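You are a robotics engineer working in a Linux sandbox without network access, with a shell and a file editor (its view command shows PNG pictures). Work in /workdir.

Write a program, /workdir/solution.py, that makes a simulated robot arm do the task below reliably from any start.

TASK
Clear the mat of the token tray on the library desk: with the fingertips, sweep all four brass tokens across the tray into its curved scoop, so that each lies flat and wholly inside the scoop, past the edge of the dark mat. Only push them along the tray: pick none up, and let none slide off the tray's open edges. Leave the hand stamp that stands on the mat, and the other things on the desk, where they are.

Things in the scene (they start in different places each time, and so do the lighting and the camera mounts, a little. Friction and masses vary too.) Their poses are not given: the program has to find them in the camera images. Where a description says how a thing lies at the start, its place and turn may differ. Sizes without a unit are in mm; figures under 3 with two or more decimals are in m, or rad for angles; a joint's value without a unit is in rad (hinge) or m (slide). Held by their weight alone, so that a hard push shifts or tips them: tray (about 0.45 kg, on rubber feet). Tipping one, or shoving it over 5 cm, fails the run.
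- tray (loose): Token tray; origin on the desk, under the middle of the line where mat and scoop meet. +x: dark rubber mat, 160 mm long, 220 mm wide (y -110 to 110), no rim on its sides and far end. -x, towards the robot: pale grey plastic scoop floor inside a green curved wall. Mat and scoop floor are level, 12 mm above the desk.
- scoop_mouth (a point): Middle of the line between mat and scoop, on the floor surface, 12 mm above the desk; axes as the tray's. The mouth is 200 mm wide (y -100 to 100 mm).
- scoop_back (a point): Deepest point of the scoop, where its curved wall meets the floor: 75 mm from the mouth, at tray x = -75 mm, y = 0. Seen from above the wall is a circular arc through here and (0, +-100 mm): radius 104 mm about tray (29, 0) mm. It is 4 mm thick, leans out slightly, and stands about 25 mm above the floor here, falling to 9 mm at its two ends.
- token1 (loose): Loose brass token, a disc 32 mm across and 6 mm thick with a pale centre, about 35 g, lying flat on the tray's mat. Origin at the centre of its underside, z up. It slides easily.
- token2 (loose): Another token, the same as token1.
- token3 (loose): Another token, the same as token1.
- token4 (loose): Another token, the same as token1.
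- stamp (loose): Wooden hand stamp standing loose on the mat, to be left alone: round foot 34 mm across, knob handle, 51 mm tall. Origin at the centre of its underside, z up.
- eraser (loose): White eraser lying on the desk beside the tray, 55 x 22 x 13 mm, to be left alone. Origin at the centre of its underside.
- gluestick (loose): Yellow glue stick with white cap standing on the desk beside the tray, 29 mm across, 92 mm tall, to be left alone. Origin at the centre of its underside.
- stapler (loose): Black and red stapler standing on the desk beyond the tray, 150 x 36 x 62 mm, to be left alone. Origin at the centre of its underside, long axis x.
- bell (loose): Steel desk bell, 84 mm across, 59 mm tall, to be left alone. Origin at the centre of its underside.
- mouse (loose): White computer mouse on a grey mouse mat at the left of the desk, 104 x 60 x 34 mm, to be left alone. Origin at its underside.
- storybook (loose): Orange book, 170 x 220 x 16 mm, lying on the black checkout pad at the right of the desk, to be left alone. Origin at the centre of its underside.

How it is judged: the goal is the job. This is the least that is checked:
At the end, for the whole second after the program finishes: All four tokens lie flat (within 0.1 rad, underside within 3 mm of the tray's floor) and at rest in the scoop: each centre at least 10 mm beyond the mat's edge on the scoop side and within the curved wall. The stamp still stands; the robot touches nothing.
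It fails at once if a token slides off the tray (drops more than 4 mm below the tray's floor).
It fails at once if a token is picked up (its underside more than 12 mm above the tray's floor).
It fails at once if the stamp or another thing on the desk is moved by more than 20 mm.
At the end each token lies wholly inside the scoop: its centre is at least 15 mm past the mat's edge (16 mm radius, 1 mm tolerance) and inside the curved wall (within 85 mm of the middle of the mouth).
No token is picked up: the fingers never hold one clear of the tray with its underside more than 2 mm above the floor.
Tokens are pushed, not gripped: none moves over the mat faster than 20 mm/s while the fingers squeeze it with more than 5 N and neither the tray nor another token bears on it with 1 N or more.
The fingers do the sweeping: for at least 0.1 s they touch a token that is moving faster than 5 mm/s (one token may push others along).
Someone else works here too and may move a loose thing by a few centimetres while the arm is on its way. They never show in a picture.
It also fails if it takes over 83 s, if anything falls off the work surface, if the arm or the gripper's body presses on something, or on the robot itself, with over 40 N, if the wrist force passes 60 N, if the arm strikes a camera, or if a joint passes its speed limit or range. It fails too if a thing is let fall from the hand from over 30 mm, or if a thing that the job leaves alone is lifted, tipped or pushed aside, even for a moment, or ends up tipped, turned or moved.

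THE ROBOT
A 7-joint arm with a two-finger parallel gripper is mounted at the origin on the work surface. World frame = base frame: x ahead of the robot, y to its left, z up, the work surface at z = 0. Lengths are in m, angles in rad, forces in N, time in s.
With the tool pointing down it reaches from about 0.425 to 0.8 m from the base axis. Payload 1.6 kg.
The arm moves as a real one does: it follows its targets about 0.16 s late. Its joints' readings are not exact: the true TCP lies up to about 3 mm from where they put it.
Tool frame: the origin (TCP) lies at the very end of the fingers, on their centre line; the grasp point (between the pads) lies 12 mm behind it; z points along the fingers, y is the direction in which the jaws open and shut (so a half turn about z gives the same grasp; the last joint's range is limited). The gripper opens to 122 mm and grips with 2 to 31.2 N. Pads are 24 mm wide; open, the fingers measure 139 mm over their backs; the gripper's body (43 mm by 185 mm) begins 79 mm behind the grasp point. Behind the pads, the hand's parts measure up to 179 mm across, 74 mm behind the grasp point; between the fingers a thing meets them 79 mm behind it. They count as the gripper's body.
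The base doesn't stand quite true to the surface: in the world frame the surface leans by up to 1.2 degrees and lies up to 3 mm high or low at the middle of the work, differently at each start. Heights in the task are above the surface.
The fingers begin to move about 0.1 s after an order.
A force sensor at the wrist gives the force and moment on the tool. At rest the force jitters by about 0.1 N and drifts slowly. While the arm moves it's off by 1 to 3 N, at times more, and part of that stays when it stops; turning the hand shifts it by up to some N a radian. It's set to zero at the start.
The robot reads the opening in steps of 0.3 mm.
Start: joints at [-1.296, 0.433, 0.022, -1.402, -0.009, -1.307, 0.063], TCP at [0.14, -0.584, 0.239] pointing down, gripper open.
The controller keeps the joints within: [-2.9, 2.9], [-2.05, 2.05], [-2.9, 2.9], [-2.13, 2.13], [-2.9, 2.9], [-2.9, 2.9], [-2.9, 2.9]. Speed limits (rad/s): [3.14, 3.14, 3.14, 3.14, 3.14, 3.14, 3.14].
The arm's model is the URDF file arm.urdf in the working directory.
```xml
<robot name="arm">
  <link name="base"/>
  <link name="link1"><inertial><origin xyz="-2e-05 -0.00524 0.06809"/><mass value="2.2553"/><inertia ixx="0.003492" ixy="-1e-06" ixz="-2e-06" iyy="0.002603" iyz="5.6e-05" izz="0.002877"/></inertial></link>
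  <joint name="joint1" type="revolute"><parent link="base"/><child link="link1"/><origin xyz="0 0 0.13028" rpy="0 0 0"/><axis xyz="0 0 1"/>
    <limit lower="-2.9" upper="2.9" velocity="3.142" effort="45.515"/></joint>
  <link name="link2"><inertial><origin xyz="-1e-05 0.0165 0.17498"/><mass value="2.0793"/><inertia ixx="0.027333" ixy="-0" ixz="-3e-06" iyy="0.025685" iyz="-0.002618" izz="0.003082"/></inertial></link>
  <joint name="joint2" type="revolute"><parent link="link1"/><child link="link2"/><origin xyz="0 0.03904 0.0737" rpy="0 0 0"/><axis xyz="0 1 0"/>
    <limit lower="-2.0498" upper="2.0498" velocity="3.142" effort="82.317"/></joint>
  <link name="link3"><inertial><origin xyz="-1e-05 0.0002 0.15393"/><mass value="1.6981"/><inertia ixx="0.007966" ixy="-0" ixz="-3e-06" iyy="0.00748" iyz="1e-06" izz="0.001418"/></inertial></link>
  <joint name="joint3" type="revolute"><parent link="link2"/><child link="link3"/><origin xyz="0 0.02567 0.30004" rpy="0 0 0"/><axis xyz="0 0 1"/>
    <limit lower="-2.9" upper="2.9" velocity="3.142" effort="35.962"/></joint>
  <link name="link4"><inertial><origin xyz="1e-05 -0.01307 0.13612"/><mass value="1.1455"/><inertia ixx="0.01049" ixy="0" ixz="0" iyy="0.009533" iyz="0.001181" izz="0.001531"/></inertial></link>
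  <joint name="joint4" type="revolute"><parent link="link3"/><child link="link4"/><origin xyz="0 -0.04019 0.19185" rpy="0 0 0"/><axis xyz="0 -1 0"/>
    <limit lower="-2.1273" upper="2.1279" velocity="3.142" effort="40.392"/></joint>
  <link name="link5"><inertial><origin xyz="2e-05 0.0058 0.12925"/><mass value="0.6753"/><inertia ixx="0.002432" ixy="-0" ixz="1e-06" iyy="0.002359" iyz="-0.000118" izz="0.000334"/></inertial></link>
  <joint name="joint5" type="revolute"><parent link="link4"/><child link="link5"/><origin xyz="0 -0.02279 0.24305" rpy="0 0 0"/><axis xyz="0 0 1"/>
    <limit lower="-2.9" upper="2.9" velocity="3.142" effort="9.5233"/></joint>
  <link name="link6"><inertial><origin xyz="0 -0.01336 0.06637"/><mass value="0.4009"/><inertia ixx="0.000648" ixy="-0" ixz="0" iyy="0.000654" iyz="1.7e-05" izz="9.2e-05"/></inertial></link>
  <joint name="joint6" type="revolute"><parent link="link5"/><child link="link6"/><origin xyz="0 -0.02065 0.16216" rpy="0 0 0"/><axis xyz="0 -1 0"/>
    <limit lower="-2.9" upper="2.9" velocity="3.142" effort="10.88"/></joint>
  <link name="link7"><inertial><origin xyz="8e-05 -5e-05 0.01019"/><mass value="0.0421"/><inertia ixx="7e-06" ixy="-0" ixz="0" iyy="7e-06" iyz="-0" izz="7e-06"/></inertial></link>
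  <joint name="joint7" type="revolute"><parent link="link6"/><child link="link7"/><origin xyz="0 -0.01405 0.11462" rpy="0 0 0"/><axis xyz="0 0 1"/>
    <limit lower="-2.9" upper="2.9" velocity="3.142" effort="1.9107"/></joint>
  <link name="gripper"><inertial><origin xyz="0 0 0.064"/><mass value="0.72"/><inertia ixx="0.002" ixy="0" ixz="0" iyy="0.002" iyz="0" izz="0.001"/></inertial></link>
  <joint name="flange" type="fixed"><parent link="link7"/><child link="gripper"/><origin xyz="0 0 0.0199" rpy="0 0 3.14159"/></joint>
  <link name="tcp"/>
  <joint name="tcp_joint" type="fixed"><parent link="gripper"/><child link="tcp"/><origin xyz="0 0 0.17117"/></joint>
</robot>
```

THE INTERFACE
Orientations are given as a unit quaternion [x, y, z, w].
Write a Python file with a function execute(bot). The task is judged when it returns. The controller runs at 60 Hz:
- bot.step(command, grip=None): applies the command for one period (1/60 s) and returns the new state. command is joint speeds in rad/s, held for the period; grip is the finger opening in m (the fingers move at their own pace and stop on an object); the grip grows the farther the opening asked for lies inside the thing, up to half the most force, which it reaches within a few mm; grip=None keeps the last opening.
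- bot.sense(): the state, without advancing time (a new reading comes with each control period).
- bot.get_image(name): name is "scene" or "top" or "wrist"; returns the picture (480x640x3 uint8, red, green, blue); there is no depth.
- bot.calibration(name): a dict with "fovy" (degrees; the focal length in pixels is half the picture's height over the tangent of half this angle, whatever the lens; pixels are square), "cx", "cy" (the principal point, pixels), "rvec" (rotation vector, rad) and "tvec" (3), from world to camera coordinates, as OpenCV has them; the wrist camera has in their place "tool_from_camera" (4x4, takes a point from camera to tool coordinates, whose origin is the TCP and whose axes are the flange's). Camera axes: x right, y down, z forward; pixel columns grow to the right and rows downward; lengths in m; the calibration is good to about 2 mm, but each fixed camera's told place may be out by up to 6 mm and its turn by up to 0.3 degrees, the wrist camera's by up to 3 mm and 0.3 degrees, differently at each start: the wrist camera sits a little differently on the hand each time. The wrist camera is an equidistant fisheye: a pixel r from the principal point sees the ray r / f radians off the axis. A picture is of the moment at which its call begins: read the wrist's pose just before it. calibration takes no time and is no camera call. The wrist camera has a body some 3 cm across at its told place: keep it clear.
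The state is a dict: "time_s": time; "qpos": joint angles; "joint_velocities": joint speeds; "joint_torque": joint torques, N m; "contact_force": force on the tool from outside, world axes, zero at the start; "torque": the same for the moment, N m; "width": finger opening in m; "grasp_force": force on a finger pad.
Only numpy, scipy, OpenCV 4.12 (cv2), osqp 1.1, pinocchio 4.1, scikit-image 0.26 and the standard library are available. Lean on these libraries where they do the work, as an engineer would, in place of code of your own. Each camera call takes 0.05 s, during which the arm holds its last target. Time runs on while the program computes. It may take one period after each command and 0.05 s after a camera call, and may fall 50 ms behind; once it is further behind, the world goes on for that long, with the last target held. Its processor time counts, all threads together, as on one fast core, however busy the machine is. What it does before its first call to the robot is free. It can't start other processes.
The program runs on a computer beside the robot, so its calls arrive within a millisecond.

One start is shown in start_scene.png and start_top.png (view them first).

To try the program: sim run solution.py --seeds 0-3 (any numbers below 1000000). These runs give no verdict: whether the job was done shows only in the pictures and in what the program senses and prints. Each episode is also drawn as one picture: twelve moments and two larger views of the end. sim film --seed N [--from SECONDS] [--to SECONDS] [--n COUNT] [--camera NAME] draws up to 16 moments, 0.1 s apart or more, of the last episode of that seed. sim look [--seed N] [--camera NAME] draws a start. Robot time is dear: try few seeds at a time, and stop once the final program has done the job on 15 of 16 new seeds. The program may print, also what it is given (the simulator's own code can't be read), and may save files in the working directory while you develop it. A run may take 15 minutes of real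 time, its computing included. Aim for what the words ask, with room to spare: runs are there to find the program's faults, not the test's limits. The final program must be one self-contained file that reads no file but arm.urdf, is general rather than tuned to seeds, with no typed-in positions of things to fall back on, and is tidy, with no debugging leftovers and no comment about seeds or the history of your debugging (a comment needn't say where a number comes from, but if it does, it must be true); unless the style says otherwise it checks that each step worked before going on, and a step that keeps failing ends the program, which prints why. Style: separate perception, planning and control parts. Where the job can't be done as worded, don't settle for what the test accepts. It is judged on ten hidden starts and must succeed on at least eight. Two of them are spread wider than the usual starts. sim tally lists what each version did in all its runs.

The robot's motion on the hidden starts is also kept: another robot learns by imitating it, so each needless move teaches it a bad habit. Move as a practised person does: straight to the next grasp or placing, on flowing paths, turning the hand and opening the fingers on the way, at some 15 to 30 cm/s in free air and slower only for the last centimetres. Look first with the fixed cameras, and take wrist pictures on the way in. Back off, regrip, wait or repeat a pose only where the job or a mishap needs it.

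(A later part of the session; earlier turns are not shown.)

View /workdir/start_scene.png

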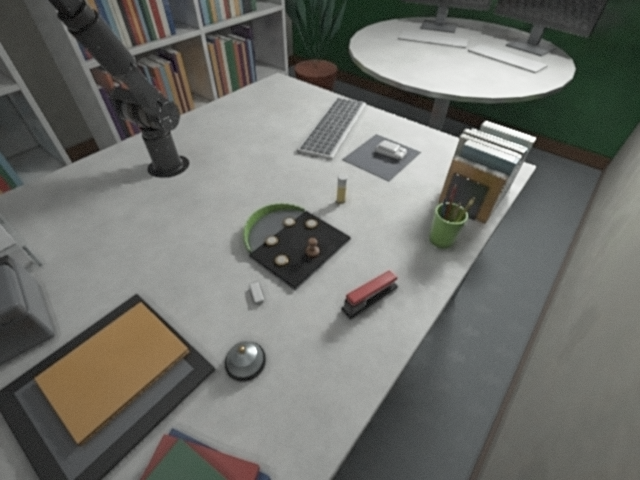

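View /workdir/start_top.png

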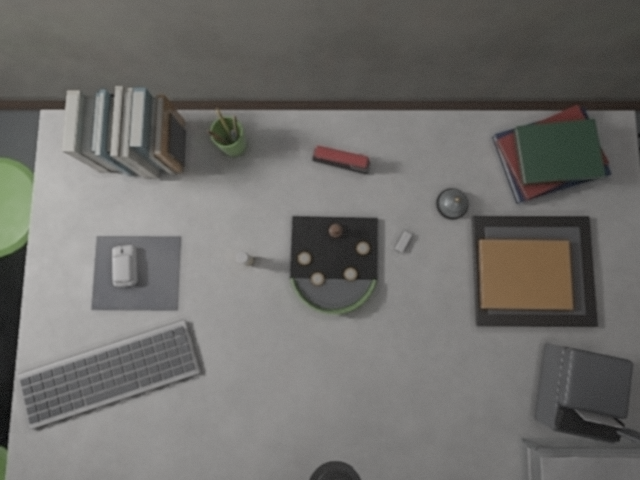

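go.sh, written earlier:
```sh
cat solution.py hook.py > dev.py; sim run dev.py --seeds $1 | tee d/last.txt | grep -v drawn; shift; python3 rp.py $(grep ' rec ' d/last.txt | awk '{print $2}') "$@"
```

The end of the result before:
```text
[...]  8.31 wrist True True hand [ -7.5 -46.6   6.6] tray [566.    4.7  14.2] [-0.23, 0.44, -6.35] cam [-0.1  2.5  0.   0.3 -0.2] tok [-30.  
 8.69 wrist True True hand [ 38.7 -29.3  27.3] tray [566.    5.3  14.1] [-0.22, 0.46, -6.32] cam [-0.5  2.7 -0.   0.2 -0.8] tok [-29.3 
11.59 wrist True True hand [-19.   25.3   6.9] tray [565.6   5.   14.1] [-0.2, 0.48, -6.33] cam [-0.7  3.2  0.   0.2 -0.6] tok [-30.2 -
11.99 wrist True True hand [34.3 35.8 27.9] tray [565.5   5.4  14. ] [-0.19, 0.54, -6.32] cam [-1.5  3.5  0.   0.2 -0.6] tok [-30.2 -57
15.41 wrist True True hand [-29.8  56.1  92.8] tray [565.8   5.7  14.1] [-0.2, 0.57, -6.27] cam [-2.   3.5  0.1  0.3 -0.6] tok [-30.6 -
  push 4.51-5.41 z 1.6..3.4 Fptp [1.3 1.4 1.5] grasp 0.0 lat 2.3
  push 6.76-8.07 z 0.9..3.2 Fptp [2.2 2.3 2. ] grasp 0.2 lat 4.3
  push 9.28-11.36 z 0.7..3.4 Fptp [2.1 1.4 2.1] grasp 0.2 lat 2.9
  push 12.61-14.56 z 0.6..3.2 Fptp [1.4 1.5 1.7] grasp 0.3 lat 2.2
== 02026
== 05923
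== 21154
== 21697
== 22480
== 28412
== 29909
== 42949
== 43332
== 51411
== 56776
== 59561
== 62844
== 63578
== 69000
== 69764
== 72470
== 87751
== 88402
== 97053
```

```bash
cd /workdir && cat -n solution.py | sed -n 1,520p
```

```bash
cd /workdir && cat -n solution.py | sed -n 520,1100p; cat go.sh; cat ed.py
```

```text
     1	"""Sweep four tokens across a tray into its scoop.
     2	
     3	The fingers are held a little apart, so that a token seats itself against their
     4	two edges as against a fork and can be steered along a curve. A fixed camera gives
     5	the first layout, wrist pictures taken on the way keep it up to date, and one light
     6	touch of the mat gives the height at which the fingertips sweep.
     7	
     8	Parts: perception (Picture, Scene), planning (plan_stroke and the paths),
     9	control (Trajectory, Arm) and the task that joins them (Sweeper).
    10	Units are m, rad, N and s. A hand pose is (x, y, z, yaw) with the fingers pointing
    11	down; the hand pushes towards its own -x side.
    12	"""
    13	from collections import deque
    14	from dataclasses import dataclass
    15	from functools import cache, cached_property
    16	from itertools import product
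    17	
    18	import cv2
    19	import numpy as np
    20	import pinocchio as pin
    21	from scipy import fft, signal
    22	from scipy.interpolate import BPoly
    23	from scipy.optimize import approx_fprime, linear_sum_assignment
    24	
    25	cv2.setNumThreads(1)
    26	
    27	# The tray frame has its origin in the middle of the scoop's mouth, on the floor.
    28	FLOOR_HEIGHT = 0.012
    29	MAT_LENGTH, MAT_HALF_WIDTH = 0.160, 0.110
    30	WALL_CENTRE, WALL_RADIUS, WALL_THICKNESS = np.array([0.029, 0.0]), 0.104, 0.004
    31	TOKEN_COUNT, TOKEN_RADIUS, TOKEN_HEIGHT = 4, 0.016, 0.006
    32	STAMP_RADIUS, STAMP_HEIGHT = 0.017, 0.051
    33	STAMP_SECTIONS = ((0.0, 0.017), (0.012, 0.017), (0.022, 0.008), (0.032, 0.009),
    34	                  (0.040, 0.012), (0.047, 0.009))  # (height, radius)
    35	
    36	FORK_GAP = 0.022
    37	FINGER_HALF_WIDTH, FINGER_THICKNESS = 0.012, 0.0085
    38	FORK_HALF_SIZE = np.array([FINGER_HALF_WIDTH, FORK_GAP / 2 + FINGER_THICKNESS])
    39	SEAT_DISTANCE = 0.0215  # from the TCP to the centre of a token seated in the fork
    40	
    41	
    42	class TaskError(Exception):
    43	    """The job cannot go on; the message says why."""
    44	
    45	
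    46	def transform(frame, points):
    47	    return points @ frame[:3, :3].T + frame[:3, 3]
    48	
    49	
    50	def planar_frame(x, y, z, yaw):
    51	    return pin.SE3(pin.rpy.rpyToMatrix(0.0, 0.0, yaw), np.array([x, y, z])).homogeneous
    52	
    53	
    54	def at_height(xy, z):
    55	    return np.concatenate([xy, np.broadcast_to(z, xy.shape[:-1])[..., None]], axis=-1)
    56	
    57	
    58	def unit(angle):
    59	    return np.stack([np.cos(angle), np.sin(angle)], axis=-1)
    60	
    61	
    62	def norm(vectors):
    63	    return np.sqrt(np.einsum("...i,...i", vectors, vectors))
    64	
    65	
    66	def mat_margin(xy):
    67	    """Distance from tray points to the nearest open edge; negative beyond it."""
    68	    return np.minimum(MAT_LENGTH - xy[..., 0], MAT_HALF_WIDTH - np.abs(xy[..., 1]))
    69	
    70	
    71	def in_scoop(xy):
    72	    """Whether a token there is wholly inside the scoop, with room for camera error."""
    73	    return (xy[..., 0] < -TOKEN_RADIUS - 0.004) & (norm(xy - WALL_CENTRE) < WALL_RADIUS - 0.010)
    74	
    75	
    76	# ----------------------------------------------------------------------------
    77	# Perception
    78	# ----------------------------------------------------------------------------
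    79	
    80	class Grid:
    81	    """A raster on a plane: rows run along x, columns along y."""
    82	
    83	    def __init__(self, low, high, cell):
    84	        self.low, self.cell = np.array(low), cell
    85	        self.shape = tuple(np.round((np.array(high) - low) / cell).astype(int) + 1)
    86	        self.xy = self.point(np.moveaxis(np.indices(self.shape), 0, -1)).astype(np.float32)
    87	
    88	    def point(self, index):
    89	        return self.low + self.cell * np.asarray(index)
    90	
    91	    def sample(self, raster, xy):
    92	        index = np.rint((xy - self.low) / self.cell).astype(int)
    93	        return raster[index[..., 0].clip(0, self.shape[0] - 1), index[..., 1].clip(0, self.shape[1] - 1)]
    94	
    95	    def discs(self, centres, radii):
    96	        raster = np.zeros(self.shape, np.uint8)
    97	        for centre, radius in zip(centres, np.broadcast_to(radii, len(centres))):
    98	            row, column = np.rint(16 * (centre - self.low) / self.cell).astype(int)
    99	            cv2.circle(raster, (column, row), round(16 * radius / self.cell), 1, -1, shift=4)
   100	        return raster > 0
   101	
   102	
   103	def wall_raster(grid, thickness):
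   104	    beyond = norm(grid.xy - WALL_CENTRE) - WALL_RADIUS
   105	    return (beyond >= 0) & (beyond <= thickness) & (grid.xy[..., 0] <= 0)
   106	
   107	
   108	TRAY_GRID = Grid((-0.09, -0.156), (0.21, 0.156), 0.0015)
   109	NEAR_TRAY_GRID = Grid((-0.164, -0.212), (0.264, 0.216), 0.004)
   110	WORKSPACE_GRID = Grid((0.236, -0.476), (1.00, 0.48), 0.004)
   111	OUTLINE_GRID = Grid((-0.10, -0.14), (0.20, 0.14), 0.004)
   112	WALL = wall_raster(TRAY_GRID, 2 * WALL_THICKNESS)
   113	TRAY_MARGIN = np.where(TRAY_GRID.xy[..., 0] >= 0, mat_margin(TRAY_GRID.xy),
   114	                       WALL_RADIUS - norm(TRAY_GRID.xy - WALL_CENTRE))
   115	
   116	
   117	@dataclass
   118	class View:
   119	    """A picture redrawn on a grid, in colours that are 1 on the bare desk."""
   120	    seen: np.ndarray
   121	    red: np.ndarray
   122	    green: np.ndarray
   123	    blue: np.ndarray
   124	
   125	    @cached_property
   126	    def light(self):
   127	        return (self.red + self.green + self.blue) / 3
   128	
   129	    @cached_property
   130	    def warmth(self):
   131	        """Positive on brass and wood, but not on pure red or on green."""
   132	        return np.minimum(self.red - self.blue - 3 * np.maximum(self.green - self.red, 0), 3 * (self.green - self.blue))
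   133	
   134	    @cached_property
   135	    def warm(self):
   136	        return self.membership(self.warmth, 0.08, 0.26)
   137	
   138	    def membership(self, tint, start, full):
   139	        """A colour difference, relative to the light there, as a share from 0 to 1."""
   140	        return np.clip((tint / (self.light + 0.15) - start) / (full - start), 0, 1) * self.seen
   141	
   142	
   143	class Picture:
   144	    """An image and the camera that took it.
   145	
   146	    For the wrist camera `hand` is the tool's pose, its twist in its own axes and the finger opening.
   147	    """
   148	
   149	    def __init__(self, image, calibration, hand=None):
   150	        self.focal = image.shape[0] / 2 / np.tan(np.radians(calibration["fovy"]) / 2)
   151	        self.centre = np.array([calibration["cx"], calibration["cy"]])
   152	        self.on_wrist = hand is not None
   153	        seen = np.full(image.shape[:2], 255, np.uint8)
   154	        if self.on_wrist:
   155	            tool, twist, opening = hand
   156	            mount = np.array(calibration["tool_from_camera"])
   157	            self.pose, self.twist = tool @ mount, pin.SE3(mount).actInv(pin.Motion(twist)).vector
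   158	            self._blank_hand(seen, np.linalg.inv(mount), opening)
   159	        else:
   160	            self.twist = np.zeros(6)
   161	            rotation = pin.exp3(np.array(calibration["rvec"], float))
   162	            self.pose = pin.SE3(rotation, np.array(calibration["tvec"], float)).inverse().homogeneous
   163	        self.layers = cv2.merge([np.ascontiguousarray(image), seen])
   164	
   165	    def _blank_hand(self, seen, camera_from_tool, opening):
   166	        slack, inner = 0.0015, opening / 2
   167	        boxes = [((-0.022, 0.022), (y, y + 0.02), (-0.14, -0.097)) for y in np.arange(-0.10, 0.09, 0.02)]
   168	        for side in (-1, 1):
   169	            boxes.append(((-FINGER_HALF_WIDTH, FINGER_HALF_WIDTH),
   170	                          (side * (inner - slack), side * (inner + FINGER_THICKNESS + slack)), (-0.09, 0.0)))
   171	            boxes.append(((-0.014, 0.014), (side * (inner - slack), side * (inner + 0.037)), (-0.11, -0.077)))
   172	        for box in boxes:
   173	            corners = self.pixels(transform(camera_from_tool, np.array(list(product(*box)))))
   174	            cv2.fillConvexPoly(seen, cv2.convexHull(np.rint(corners).astype(np.int32)), 0)
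   175	
   176	    def pixels(self, points):
   177	        """Project points given in camera coordinates."""
   178	        if self.on_wrist:
   179	            radius = np.maximum(norm(points[..., :2]), 1e-9)
   180	            scale = np.arctan2(radius, points[..., 2]) / radius
   181	        else:
   182	            scale = 1 / points[..., 2]
   183	        return self.centre + self.focal * scale[..., None] * points[..., :2]
   184	
   185	    def eye(self, frame):
   186	        """The camera's place in a frame."""
   187	        return np.linalg.solve(frame, self.pose[:, 3])[:3]
   188	
   189	    def sample(self, frame, points):
   190	        """Colours at a 2-D array of points of a frame, and which of them are in sight."""
   191	        camera_from_frame = np.linalg.solve(self.pose, frame).astype(np.float32)
   192	        pixels = self.pixels(cv2.transform(points.astype(np.float32), camera_from_frame[:3]))
   193	        layers = cv2.remap(self.layers, pixels.astype(np.float32), None, cv2.INTER_LINEAR)
   194	        return layers[..., :3].astype(np.float32), layers[..., 3] == 255
   195	
   196	    def view(self, frame, grid, height=0.0):
   197	        colour, seen = self.sample(frame, at_height(grid.xy, np.float32(height)))
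   198	        pixels = colour[::4, ::4][seen[::4, ::4]]
   199	        white = np.ones(3)
   200	        if len(pixels) > 50:
   201	            ranked = pixels[pixels.sum(axis=1).argsort()]
   202	            white = np.maximum(np.median(ranked[int(0.75 * len(ranked)):int(0.95 * len(ranked))], axis=0), 1)
   203	        return View(seen, *(colour[..., channel] / float(white[channel]) for channel in range(3)))
   204	
   205	
   206	def outline_spectra(grid, turns):
   207	    """Spectra of the tray's looks from above at each turn, as layers (dark, green)."""
   208	    inside = np.minimum(OUTLINE_GRID.xy[..., 0], mat_margin(OUTLINE_GRID.xy))
   209	    rim, surround = (inside > 0) & (inside < 0.022), (inside < 0) & (inside > -0.018)
   210	    wall = wall_raster(OUTLINE_GRID, 2 * WALL_THICKNESS)
   211	    looks = np.dstack([rim / rim.sum() - surround / surround.sum(), 0.5 * wall / wall.sum()]).astype(np.float32)
   212	    row, column = -OUTLINE_GRID.low / OUTLINE_GRID.cell
   213	    turned = [cv2.warpAffine(looks, cv2.getRotationMatrix2D((column, row), np.degrees(turn), 1.0), looks.shape[1::-1])
   214	              for turn in turns]
   215	    return [fft.rfft2(np.moveaxis(layers, -1, 0), grid.shape).conj() for layers in turned]
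   216	
   217	
   218	class TraySearch:
   219	    """Template search for the tray over a grid; `inertia` is the score given up per metre moved."""
   220	
   221	    def __init__(self, grid, max_turn_deg, inertia):
   222	        self.grid, self.turns = grid, np.radians(np.arange(-max_turn_deg, max_turn_deg + 1, 3))
   223	        self.spectra = outline_spectra(grid, self.turns)
   224	        rows, columns = np.array(grid.shape) - OUTLINE_GRID.shape + 1
   225	        self.origins = grid.xy[:rows, :columns] - OUTLINE_GRID.low
   226	        self.handicap = inertia * (norm(self.origins) + MAT_HALF_WIDTH * np.abs(self.turns)[:, None, None])
   227	
   228	    def best_pose(self, picture, frame):
   229	        view = picture.view(frame, self.grid)
   230	        layers = np.array([np.clip((0.55 - view.light) / 0.2, -1, 1) * view.seen,
   231	                           view.membership(view.green - np.maximum(view.red, view.blue), 0.04, 0.15)])
   232	        dark, green = fft.rfft2(layers)
   233	        rows, columns = self.origins.shape[:2]
   234	        score = -self.handicap
   235	        for plane, looks in zip(score, self.spectra):
   236	            plane += fft.irfft2(dark * looks[0] + green * looks[1], self.grid.shape)[:rows, :columns]
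   237	        turn, row, column = np.unravel_index(score.argmax(), score.shape)
   238	        return frame @ planar_frame(*self.origins[row, column], 0.0, self.turns[turn])
   239	
   240	
   241	WIDE_SEARCH, NEAR_SEARCH = TraySearch(WORKSPACE_GRID, 60, 0.0), TraySearch(NEAR_TRAY_GRID, 18, 4.0)
   242	
   243	
   244	def mat_edge_samples():
   245	    """Points along the mat's four edges and the outward normal at each."""
   246	    along, across = np.linspace(0.008, MAT_LENGTH - 0.008, 24), np.linspace(-0.092, 0.092, 28)
   247	    samples = [(x, side * MAT_HALF_WIDTH, 0, side) for x in along for side in (-1, 1)]
   248	    samples += [(MAT_LENGTH, y, 1, 0) for y in across] + [(0, y, -1, 0) for y in across]
   249	    return np.hsplit(np.array(samples), 2)
   250	
   251	
   252	EDGE_POINTS, EDGE_NORMALS = mat_edge_samples()
   253	
   254	
   255	def find_mat_edges(picture, tray, blur):
   256	    """Step edges near the mat's expected outline: (rays in camera axes, sample indices)."""
   257	    offsets, spacing = np.linspace(-0.012, 0.012, 49, retstep=True)
   258	    flank = 6 + min(round(blur / spacing), 4)  # samples from an edge to the plain surface on either side
   259	    lines = EDGE_POINTS[:, None] + offsets[:, None] * EDGE_NORMALS[:, None]
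   260	    colour, seen = picture.sample(tray, at_height(lines, 0.0))
   261	    light = cv2.GaussianBlur(colour.mean(axis=2), (15, 1), blur / spacing)
   262	    slope = np.gradient(light, axis=1)
   263	    # The tray's shadow makes a second edge farther out, so take the innermost strong one.
   264	    crests = (slope >= np.roll(slope, 1, axis=1)) & (slope > np.roll(slope, -1, axis=1))
   265	    strength = (crests * slope / (light + 10))[:, flank:-flank]
   266	    rows, peak = np.arange(len(light)), flank + (strength >= 0.45 * strength.max(axis=1, keepdims=True)).argmax(axis=1)
   267	    before, top, after = (slope[rows, peak + k] for k in (-1, 0, 1))
   268	    inner, outer = light[rows, peak - flank], light[rows, peak + flank]
   269	    good = seen.all(axis=1) & (top > np.maximum(before, after)) & (outer > 1.15 * inner + 3)
   270	    if good.any():
   271	        good &= inner < 1.5 * np.median(inner[good]) + 10
   272	    if picture.on_wrist:
   273	        # Seen from outside, the tray's dark flank merges with the mat.
   274	        outside = np.einsum("ij,ij->i", picture.eye(tray)[:2] - EDGE_POINTS, EDGE_NORMALS) > 0.005
   275	        good &= ~outside | (EDGE_NORMALS[:, 0] < 0)
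   276	    shift = 0.5 * (before - after)[good] / (before - 2 * top + after)[good]
   277	    found = lines[rows, peak][good] + spacing * shift[:, None] * EDGE_NORMALS[good]
   278	    return transform(np.linalg.solve(picture.pose, tray), at_height(found, 0.0)), np.flatnonzero(good)
   279	
   280	
   281	class TrayTracker:
   282	    """Iterated Kalman filter on the mat's edges.
   283	
   284	    Its state is the tray's shift (3) and turn (3), the error in the wrist camera's turn (3),
   285	    the age of the middle row of a wrist picture (1) and how that age changes down the rows (1).
   286	    """
   287	    FIRST_DOUBT = np.array([0.01, 0.01, 0.005, 0.015, 0.015, 0.05, 0.003, 0.003, 0.003, 0.006, 0.015])
   288	    DRIFT = np.array([0.002, 0.002, 0.0002, 0.0003, 0.0003, 0.005, 0.0003, 0.0003, 0.0003, 0.0007, 0.0007])
   289	    ON_DESK = np.isin(np.arange(11), (0, 1, 5))  # the ways in which the tray can be moved
   290	    MIN_EDGES = 20
   291	
   292	    def __init__(self):
   293	        self.pose = None
   294	        self.camera_error = np.array([0.0, 0.0, 0.0, 0.005, 0.0])  # the last five of the state
   295	        self.covariance = np.diag(self.FIRST_DOUBT**2)
   296	
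   297	    @staticmethod
   298	    def _nudge(shift, turn):
   299	        return pin.SE3(pin.exp3(turn), shift).homogeneous
   300	
   301	    def _camera(self, pose, twist, error):
   302	        return pose @ self._nudge(-error[3] * twist[:3], error[:3] - error[3] * twist[3:])
   303	
   304	    def update(self, picture):
   305	        """Fit the tray to a picture and correct the picture's pose; say whether the tray was found."""
   306	        told = picture.pose
   307	        if picture.on_wrist:
   308	            picture.pose = self._camera(told, picture.twist, self.camera_error)
   309	            guess = NEAR_SEARCH.best_pose(picture, self.pose)
   310	            moved = self.ON_DESK & (not np.allclose(guess, self.pose, atol=1e-4))
   311	            covariance = self.covariance + np.diag(np.where(moved, self.FIRST_DOUBT, self.DRIFT)**2)
   312	            smear = max(self.camera_error[3], 0.004) * (norm(picture.twist[:3]) + 0.12 * norm(picture.twist[3:]))
   313	            error, blur = self.camera_error, np.hypot(0.0006, 0.5 * smear)
   314	        else:
   315	            guess = WIDE_SEARCH.best_pose(picture, planar_frame(0.0, 0.0, FLOOR_HEIGHT, 0.0))
   316	            covariance = np.diag(np.where(self.ON_DESK, self.FIRST_DOUBT, 1e-5)**2)
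   317	            error, blur = np.zeros(5), 0.0015
   318	        rays, index = find_mat_edges(picture, guess, blur)
   319	        if len(index) < self.MIN_EDGES:
   320	            return False
   321	
   322	        sweep = (rays[:, 1:2] / norm(rays)[:, None]) * (np.cross(picture.twist[3:], rays) + picture.twist[:3])
   323	
   324	        def misfit(change):
   325	            camera = np.linalg.solve(guess @ self._nudge(change[:3], change[3:6]),
   326	                                     self._camera(told, picture.twist, error + change[6:]))
   327	            directions = (rays + (error[4] + change[10]) * sweep) @ camera[:3, :3].T
   328	            hits = camera[:2, 3] - directions[:, :2] * (camera[2, 3] / directions[:, 2:])
   329	            return np.einsum("ij,ij->i", hits - EDGE_POINTS[index], EDGE_NORMALS[index])
   330	
   331	        change, prior = np.zeros(11), np.linalg.inv(covariance)
   332	        for leniency in (8, 4, 2, 1, 1):
   333	            residual, jacobian = misfit(change), approx_fprime(change, misfit, 1e-6)
   334	            weighted = jacobian.T / (1 + (residual / (leniency * blur))**4) / blur**2
   335	            information = prior + weighted @ jacobian
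   336	            change = change - np.linalg.solve(information, weighted @ residual + prior @ change)
   337	        if np.count_nonzero(np.abs(misfit(change)) < 2 * blur) < max(self.MIN_EDGES, 0.6 * len(index)):
   338	            return False
   339	        self.pose = guess @ self._nudge(change[:3], change[3:6])
   340	        if picture.on_wrist:
   341	            self.camera_error, self.covariance = error + change[6:], np.linalg.inv(information)
   342	            picture.pose = self._camera(told, picture.twist, self.camera_error)
   343	        return True
   344	
   345	
   346	def ring_kernels(*rings):
   347	    radius = norm(np.moveaxis(np.indices((31, 31)), 0, -1) - 15.0) * TRAY_GRID.cell
   348	    kernels = np.array([(radius >= inner) & (radius <= outer) for inner, outer in rings], np.float32)
   349	    return kernels / kernels.sum(axis=(1, 2), keepdims=True)
   350	
   351	
   352	TOKEN_ZONES = ring_kernels((0, 0.010), (0.012, 0.0156), (0.018, 0.022))  # centre, rim, surround
   353	
   354	
   355	def zone_means(layers, seen):
   356	    """For a token at each cell: each layer's mean over each zone, and the share of each zone in sight."""
   357	    stack = np.array([*layers, np.ones_like(seen)], np.float32) * seen
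   358	    sums = signal.fftconvolve(stack[:, None], TOKEN_ZONES[None], axes=(2, 3))[..., 15:-15, 15:-15]
   359	    return sums[:-1] / np.maximum(sums[-1], 0.1), sums[-1]
   360	
   361	
   362	def strongest_spots(score, count, threshold):
   363	    """The highest peaks of a raster over the tray, a token's width or so apart."""
   364	    score = cv2.GaussianBlur(score, (0, 0), 0.6) * (TRAY_MARGIN > 0)
   365	    spots = []
   366	    while len(spots) < count and score.max() > threshold:
   367	        peak = TRAY_GRID.point(np.unravel_index(score.argmax(), score.shape))
   368	        near = TRAY_GRID.discs([peak], 0.005)
   369	        crown = np.maximum(score[near] - 0.8 * score.max(), 0)
   370	        spots.append(crown @ TRAY_GRID.xy[near] / crown.sum())
   371	        score[TRAY_GRID.discs([peak], 1.7 * TOKEN_RADIUS)] = 0
   372	    return np.reshape(spots, (-1, 2)).astype(float)
   373	
   374	
   375	def find_things_from_afar(view, eye):
   376	    """(tokens, stamp) or None. From afar each is just a spot, and the stamp is the brownest."""
   377	    layers = [view.light + 2 * view.warmth.clip(0), (view.red - view.blue) / (view.light + 0.05)]
   378	    ((centre, rim, surround), (brownness, _, _)), _ = zone_means(layers, view.seen)
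   379	    spots = strongest_spots((centre + rim) / 2 - surround, TOKEN_COUNT + 1, 0.08)
   380	    if len(spots) <= TOKEN_COUNT:
   381	        return None
   382	    stamp = TRAY_GRID.sample(brownness, spots).argmax()
   383	    parallax = (eye[2] - STAMP_HEIGHT / 3) / (eye[2] - TOKEN_HEIGHT)
   384	    return np.delete(spots, stamp, axis=0), eye[:2] + parallax * (spots[stamp] - eye[:2])
   385	
   386	
   387	def find_tokens(view):
   388	    """Tokens in a close view, and a raster of how much of a token's rim would be in sight.
   389	
   390	    A token shows as a brass rim round a pale centre or, in glare, as a bright disc on the mat.
   391	    """
   392	    ((centre, rim, surround), light), (centre_in_sight, in_sight, _) = zone_means([view.warm, view.light], view.seen)
   393	    ring = (rim - 0.5 * surround) * np.clip(np.minimum(in_sight, centre_in_sight) / 0.25, 0, 1) * (light[0] > 0.35)
   394	    disc = (np.minimum(light[0], light[1]) - light[2]) * (in_sight > 0.8)
   395	    return strongest_spots(np.maximum(ring, disc) - centre, TOKEN_COUNT, 0.5), in_sight
   396	
   397	
   398	def stamp_silhouette(foot, eye):
   399	    """The stamp's outline in a view drawn at the height of the tokens' tops."""
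   400	    heights = np.linspace(0, STAMP_SECTIONS[-1][0], 16)
   401	    radii = np.interp(heights, *zip(*STAMP_SECTIONS))
   402	    growth = (eye[2] - TOKEN_HEIGHT) / (eye[2] - heights)
   403	    return TRAY_GRID.discs(eye[:2] + growth[:, None] * (foot - eye[:2]), growth * radii)
   404	
   405	
   406	def find_stamp(view, eye, tokens):
   407	    """The stamp's foot in a view of the tray, or None."""
   408	    usable = view.seen & ~TRAY_GRID.discs(tokens, TOKEN_RADIUS + 0.002)
   409	    wood = (view.warm * usable).astype(np.float32)
   410	    solid = cv2.blur(wood, (15, 15)) * (TRAY_MARGIN > 0)
   411	    if solid.max() < 0.4:
   412	        return None
   413	    foot = TRAY_GRID.point(np.unravel_index(solid.argmax(), solid.shape))
   414	    reach = 16
   415	    evidence = cv2.copyMakeBorder((wood - 0.4) * usable, *[reach] * 4, cv2.BORDER_CONSTANT)
   416	    for _ in range(2):
   417	        outline = stamp_silhouette(foot, eye).astype(np.uint8)
   418	        left, top, width, height = cv2.boundingRect(outline)
   419	        if not width:
   420	            return None
   421	        score = cv2.matchTemplate(evidence[top:top + height + 2 * reach, left:left + width + 2 * reach],
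   422	                                  outline[top:top + height, left:left + width].astype(np.float32), cv2.TM_CCORR)
   423	        shift = np.array(np.unravel_index(score.argmax(), score.shape)) - reach
   424	        foot = foot + shift * TRAY_GRID.cell * (eye[2] - STAMP_HEIGHT / 3) / (eye[2] - TOKEN_HEIGHT)
   425	    outline = stamp_silhouette(foot, eye)
   426	    shown = outline & usable
   427	    if (shown.sum() * TRAY_GRID.cell**2 < 0.75 * np.pi * STAMP_RADIUS**2 or shown.sum() < 0.7 * outline.sum()
   428	            or wood[shown].mean() < 0.55):
   429	        return None
   430	    return foot
   431	
   432	
   433	class Scene:
   434	    """What is known of the tray and, in its frame, of the things on and around it."""
   435	
   436	    def __init__(self):
   437	        self.tray = TrayTracker()
   438	        self.tokens = self.stamp = None
   439	        self.token_lost = np.zeros(TOKEN_COUNT, bool)
   440	        self.stamp_lost = False
   441	        self.clutter = np.zeros(TRAY_GRID.shape, bool)
   442	
   443	    @property
   444	    def complete(self):
   445	        return not (self.token_lost.any() or self.stamp_lost)
   446	
   447	    def survey(self, picture):
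   448	        """Take the whole layout from a fixed camera; say whether everything was found."""
   449	        if not self.tray.update(picture):
   450	            return False
   451	        view, eye = picture.view(self.tray.pose, TRAY_GRID, TOKEN_HEIGHT), picture.eye(self.tray.pose)
   452	        things = find_things_from_afar(view, eye)
   453	        if things is None:
   454	            return False
   455	        self.tokens, rough_stamp = things
   456	        stamp = find_stamp(view, eye, self.tokens)
   457	        self.stamp = rough_stamp if stamp is None else stamp
   458	        self._update_clutter(view, eye)
   459	        return True
   460	
   461	    def refresh(self, picture):
   462	        """Update what a wrist picture shows and remember the rest; say whether it showed the tray."""
   463	        if not self.tray.update(picture):
   464	            return False
   465	        view, eye = picture.view(self.tray.pose, TRAY_GRID, TOKEN_HEIGHT), picture.eye(self.tray.pose)
   466	        found, in_sight = find_tokens(view)
   467	        stamp = find_stamp(view, eye, found)
   468	        if stamp is not None:
   469	            self.stamp, self.stamp_lost = stamp, False
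   470	        else:
   471	            expected = stamp_silhouette(self.stamp, eye) & view.seen
   472	            self.stamp_lost |= bool(expected.sum() > 200 and view.warm[expected].mean() < 0.3)
   473	
   474	        # A token that is out of sight has most likely stayed where it was.
   475	        exposed = (TRAY_GRID.sample(in_sight, self.tokens) > 0.75) | self.token_lost
   476	        exposed &= ~TRAY_GRID.sample(stamp_silhouette(self.stamp, eye), self.tokens)
   477	        distance = norm(self.tokens[:, None] - found)
   478	        known, new = linear_sum_assignment(distance + 0.05 * (~exposed[:, None] & (distance > 0.010)))
   479	        credible = exposed[known] | (distance[known, new] < 0.07)
   480	        known, new = known[credible], new[credible]
   481	        self.tokens[known] = found[new]
   482	        self.token_lost |= exposed
   483	        self.token_lost[known] = False
   484	        self._update_clutter(view, eye)
   485	        return True
   486	
   487	    def _update_clutter(self, view, eye):
   488	        """Mark dark or vivid things that stand beside the mat."""
   489	        hidden = cv2.dilate((stamp_silhouette(self.stamp, eye) | ~view.seen).astype(np.uint8), np.ones((13, 13))) > 0
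   490	        beside = (TRAY_MARGIN < -0.006) & (TRAY_GRID.xy[..., 0] > 0) & ~hidden
   491	        marked = beside & ((view.light < 0.35) | (view.membership(view.red - view.blue, 0.25, 0.45) > 0.5))
   492	        self.clutter[beside] = cv2.morphologyEx(marked.astype(np.uint8), cv2.MORPH_OPEN, np.ones((3, 3)))[beside] > 0
   493	
   494	
   495	# ----------------------------------------------------------------------------
   496	# Planning (in the tray frame)
   497	# ----------------------------------------------------------------------------
   498	
   499	SLOTS = np.array([(-0.029, -0.056), (-0.042, -0.019), (-0.042, 0.019), (-0.029, 0.056)])
   500	# A push's bend: how far its first and last directions turn from the straight line, and how far
   501	# the hand is at first skewed from the direction of travel. A seated token tolerates some skew.
   502	BENDS = np.radians([(first, last, skew) for first in (0, -15, 15, -32, 32, -52, 52, -75, 75)
   503	                    for last, skew in ((0, 0), (-25, 0), (25, 0), (0, -25), (0, 25))])
   504	LANDING_GAP, SPARE_GAP = 0.008, 0.006  # from the landing to the token: the least, and what is added if there is room
   505	# Sinking against a token would jam it onto the rubber, so the fingertips rise a little as they push.
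   506	SWEEP_HEIGHT, SWEEP_RISE = 0.0020, 0.0009
   507	MAX_HAND_TURN = np.radians(115)
   508	FORBIDDEN = 100.0
   509	FORK_OUTLINE = FORK_HALF_SIZE * np.array([(-1, -1), (-1, 1), (1, -1), (1, 0), (1, 1)])
   510	
   511	
   512	@dataclass
   513	class Stroke:
   514	    token: int
   515	    slot: int
   516	    bend: int
   517	    poses: np.ndarray  # hand poses from the landing to the end of the push
   518	
   519	
   520	def bezier(controls, count):
```

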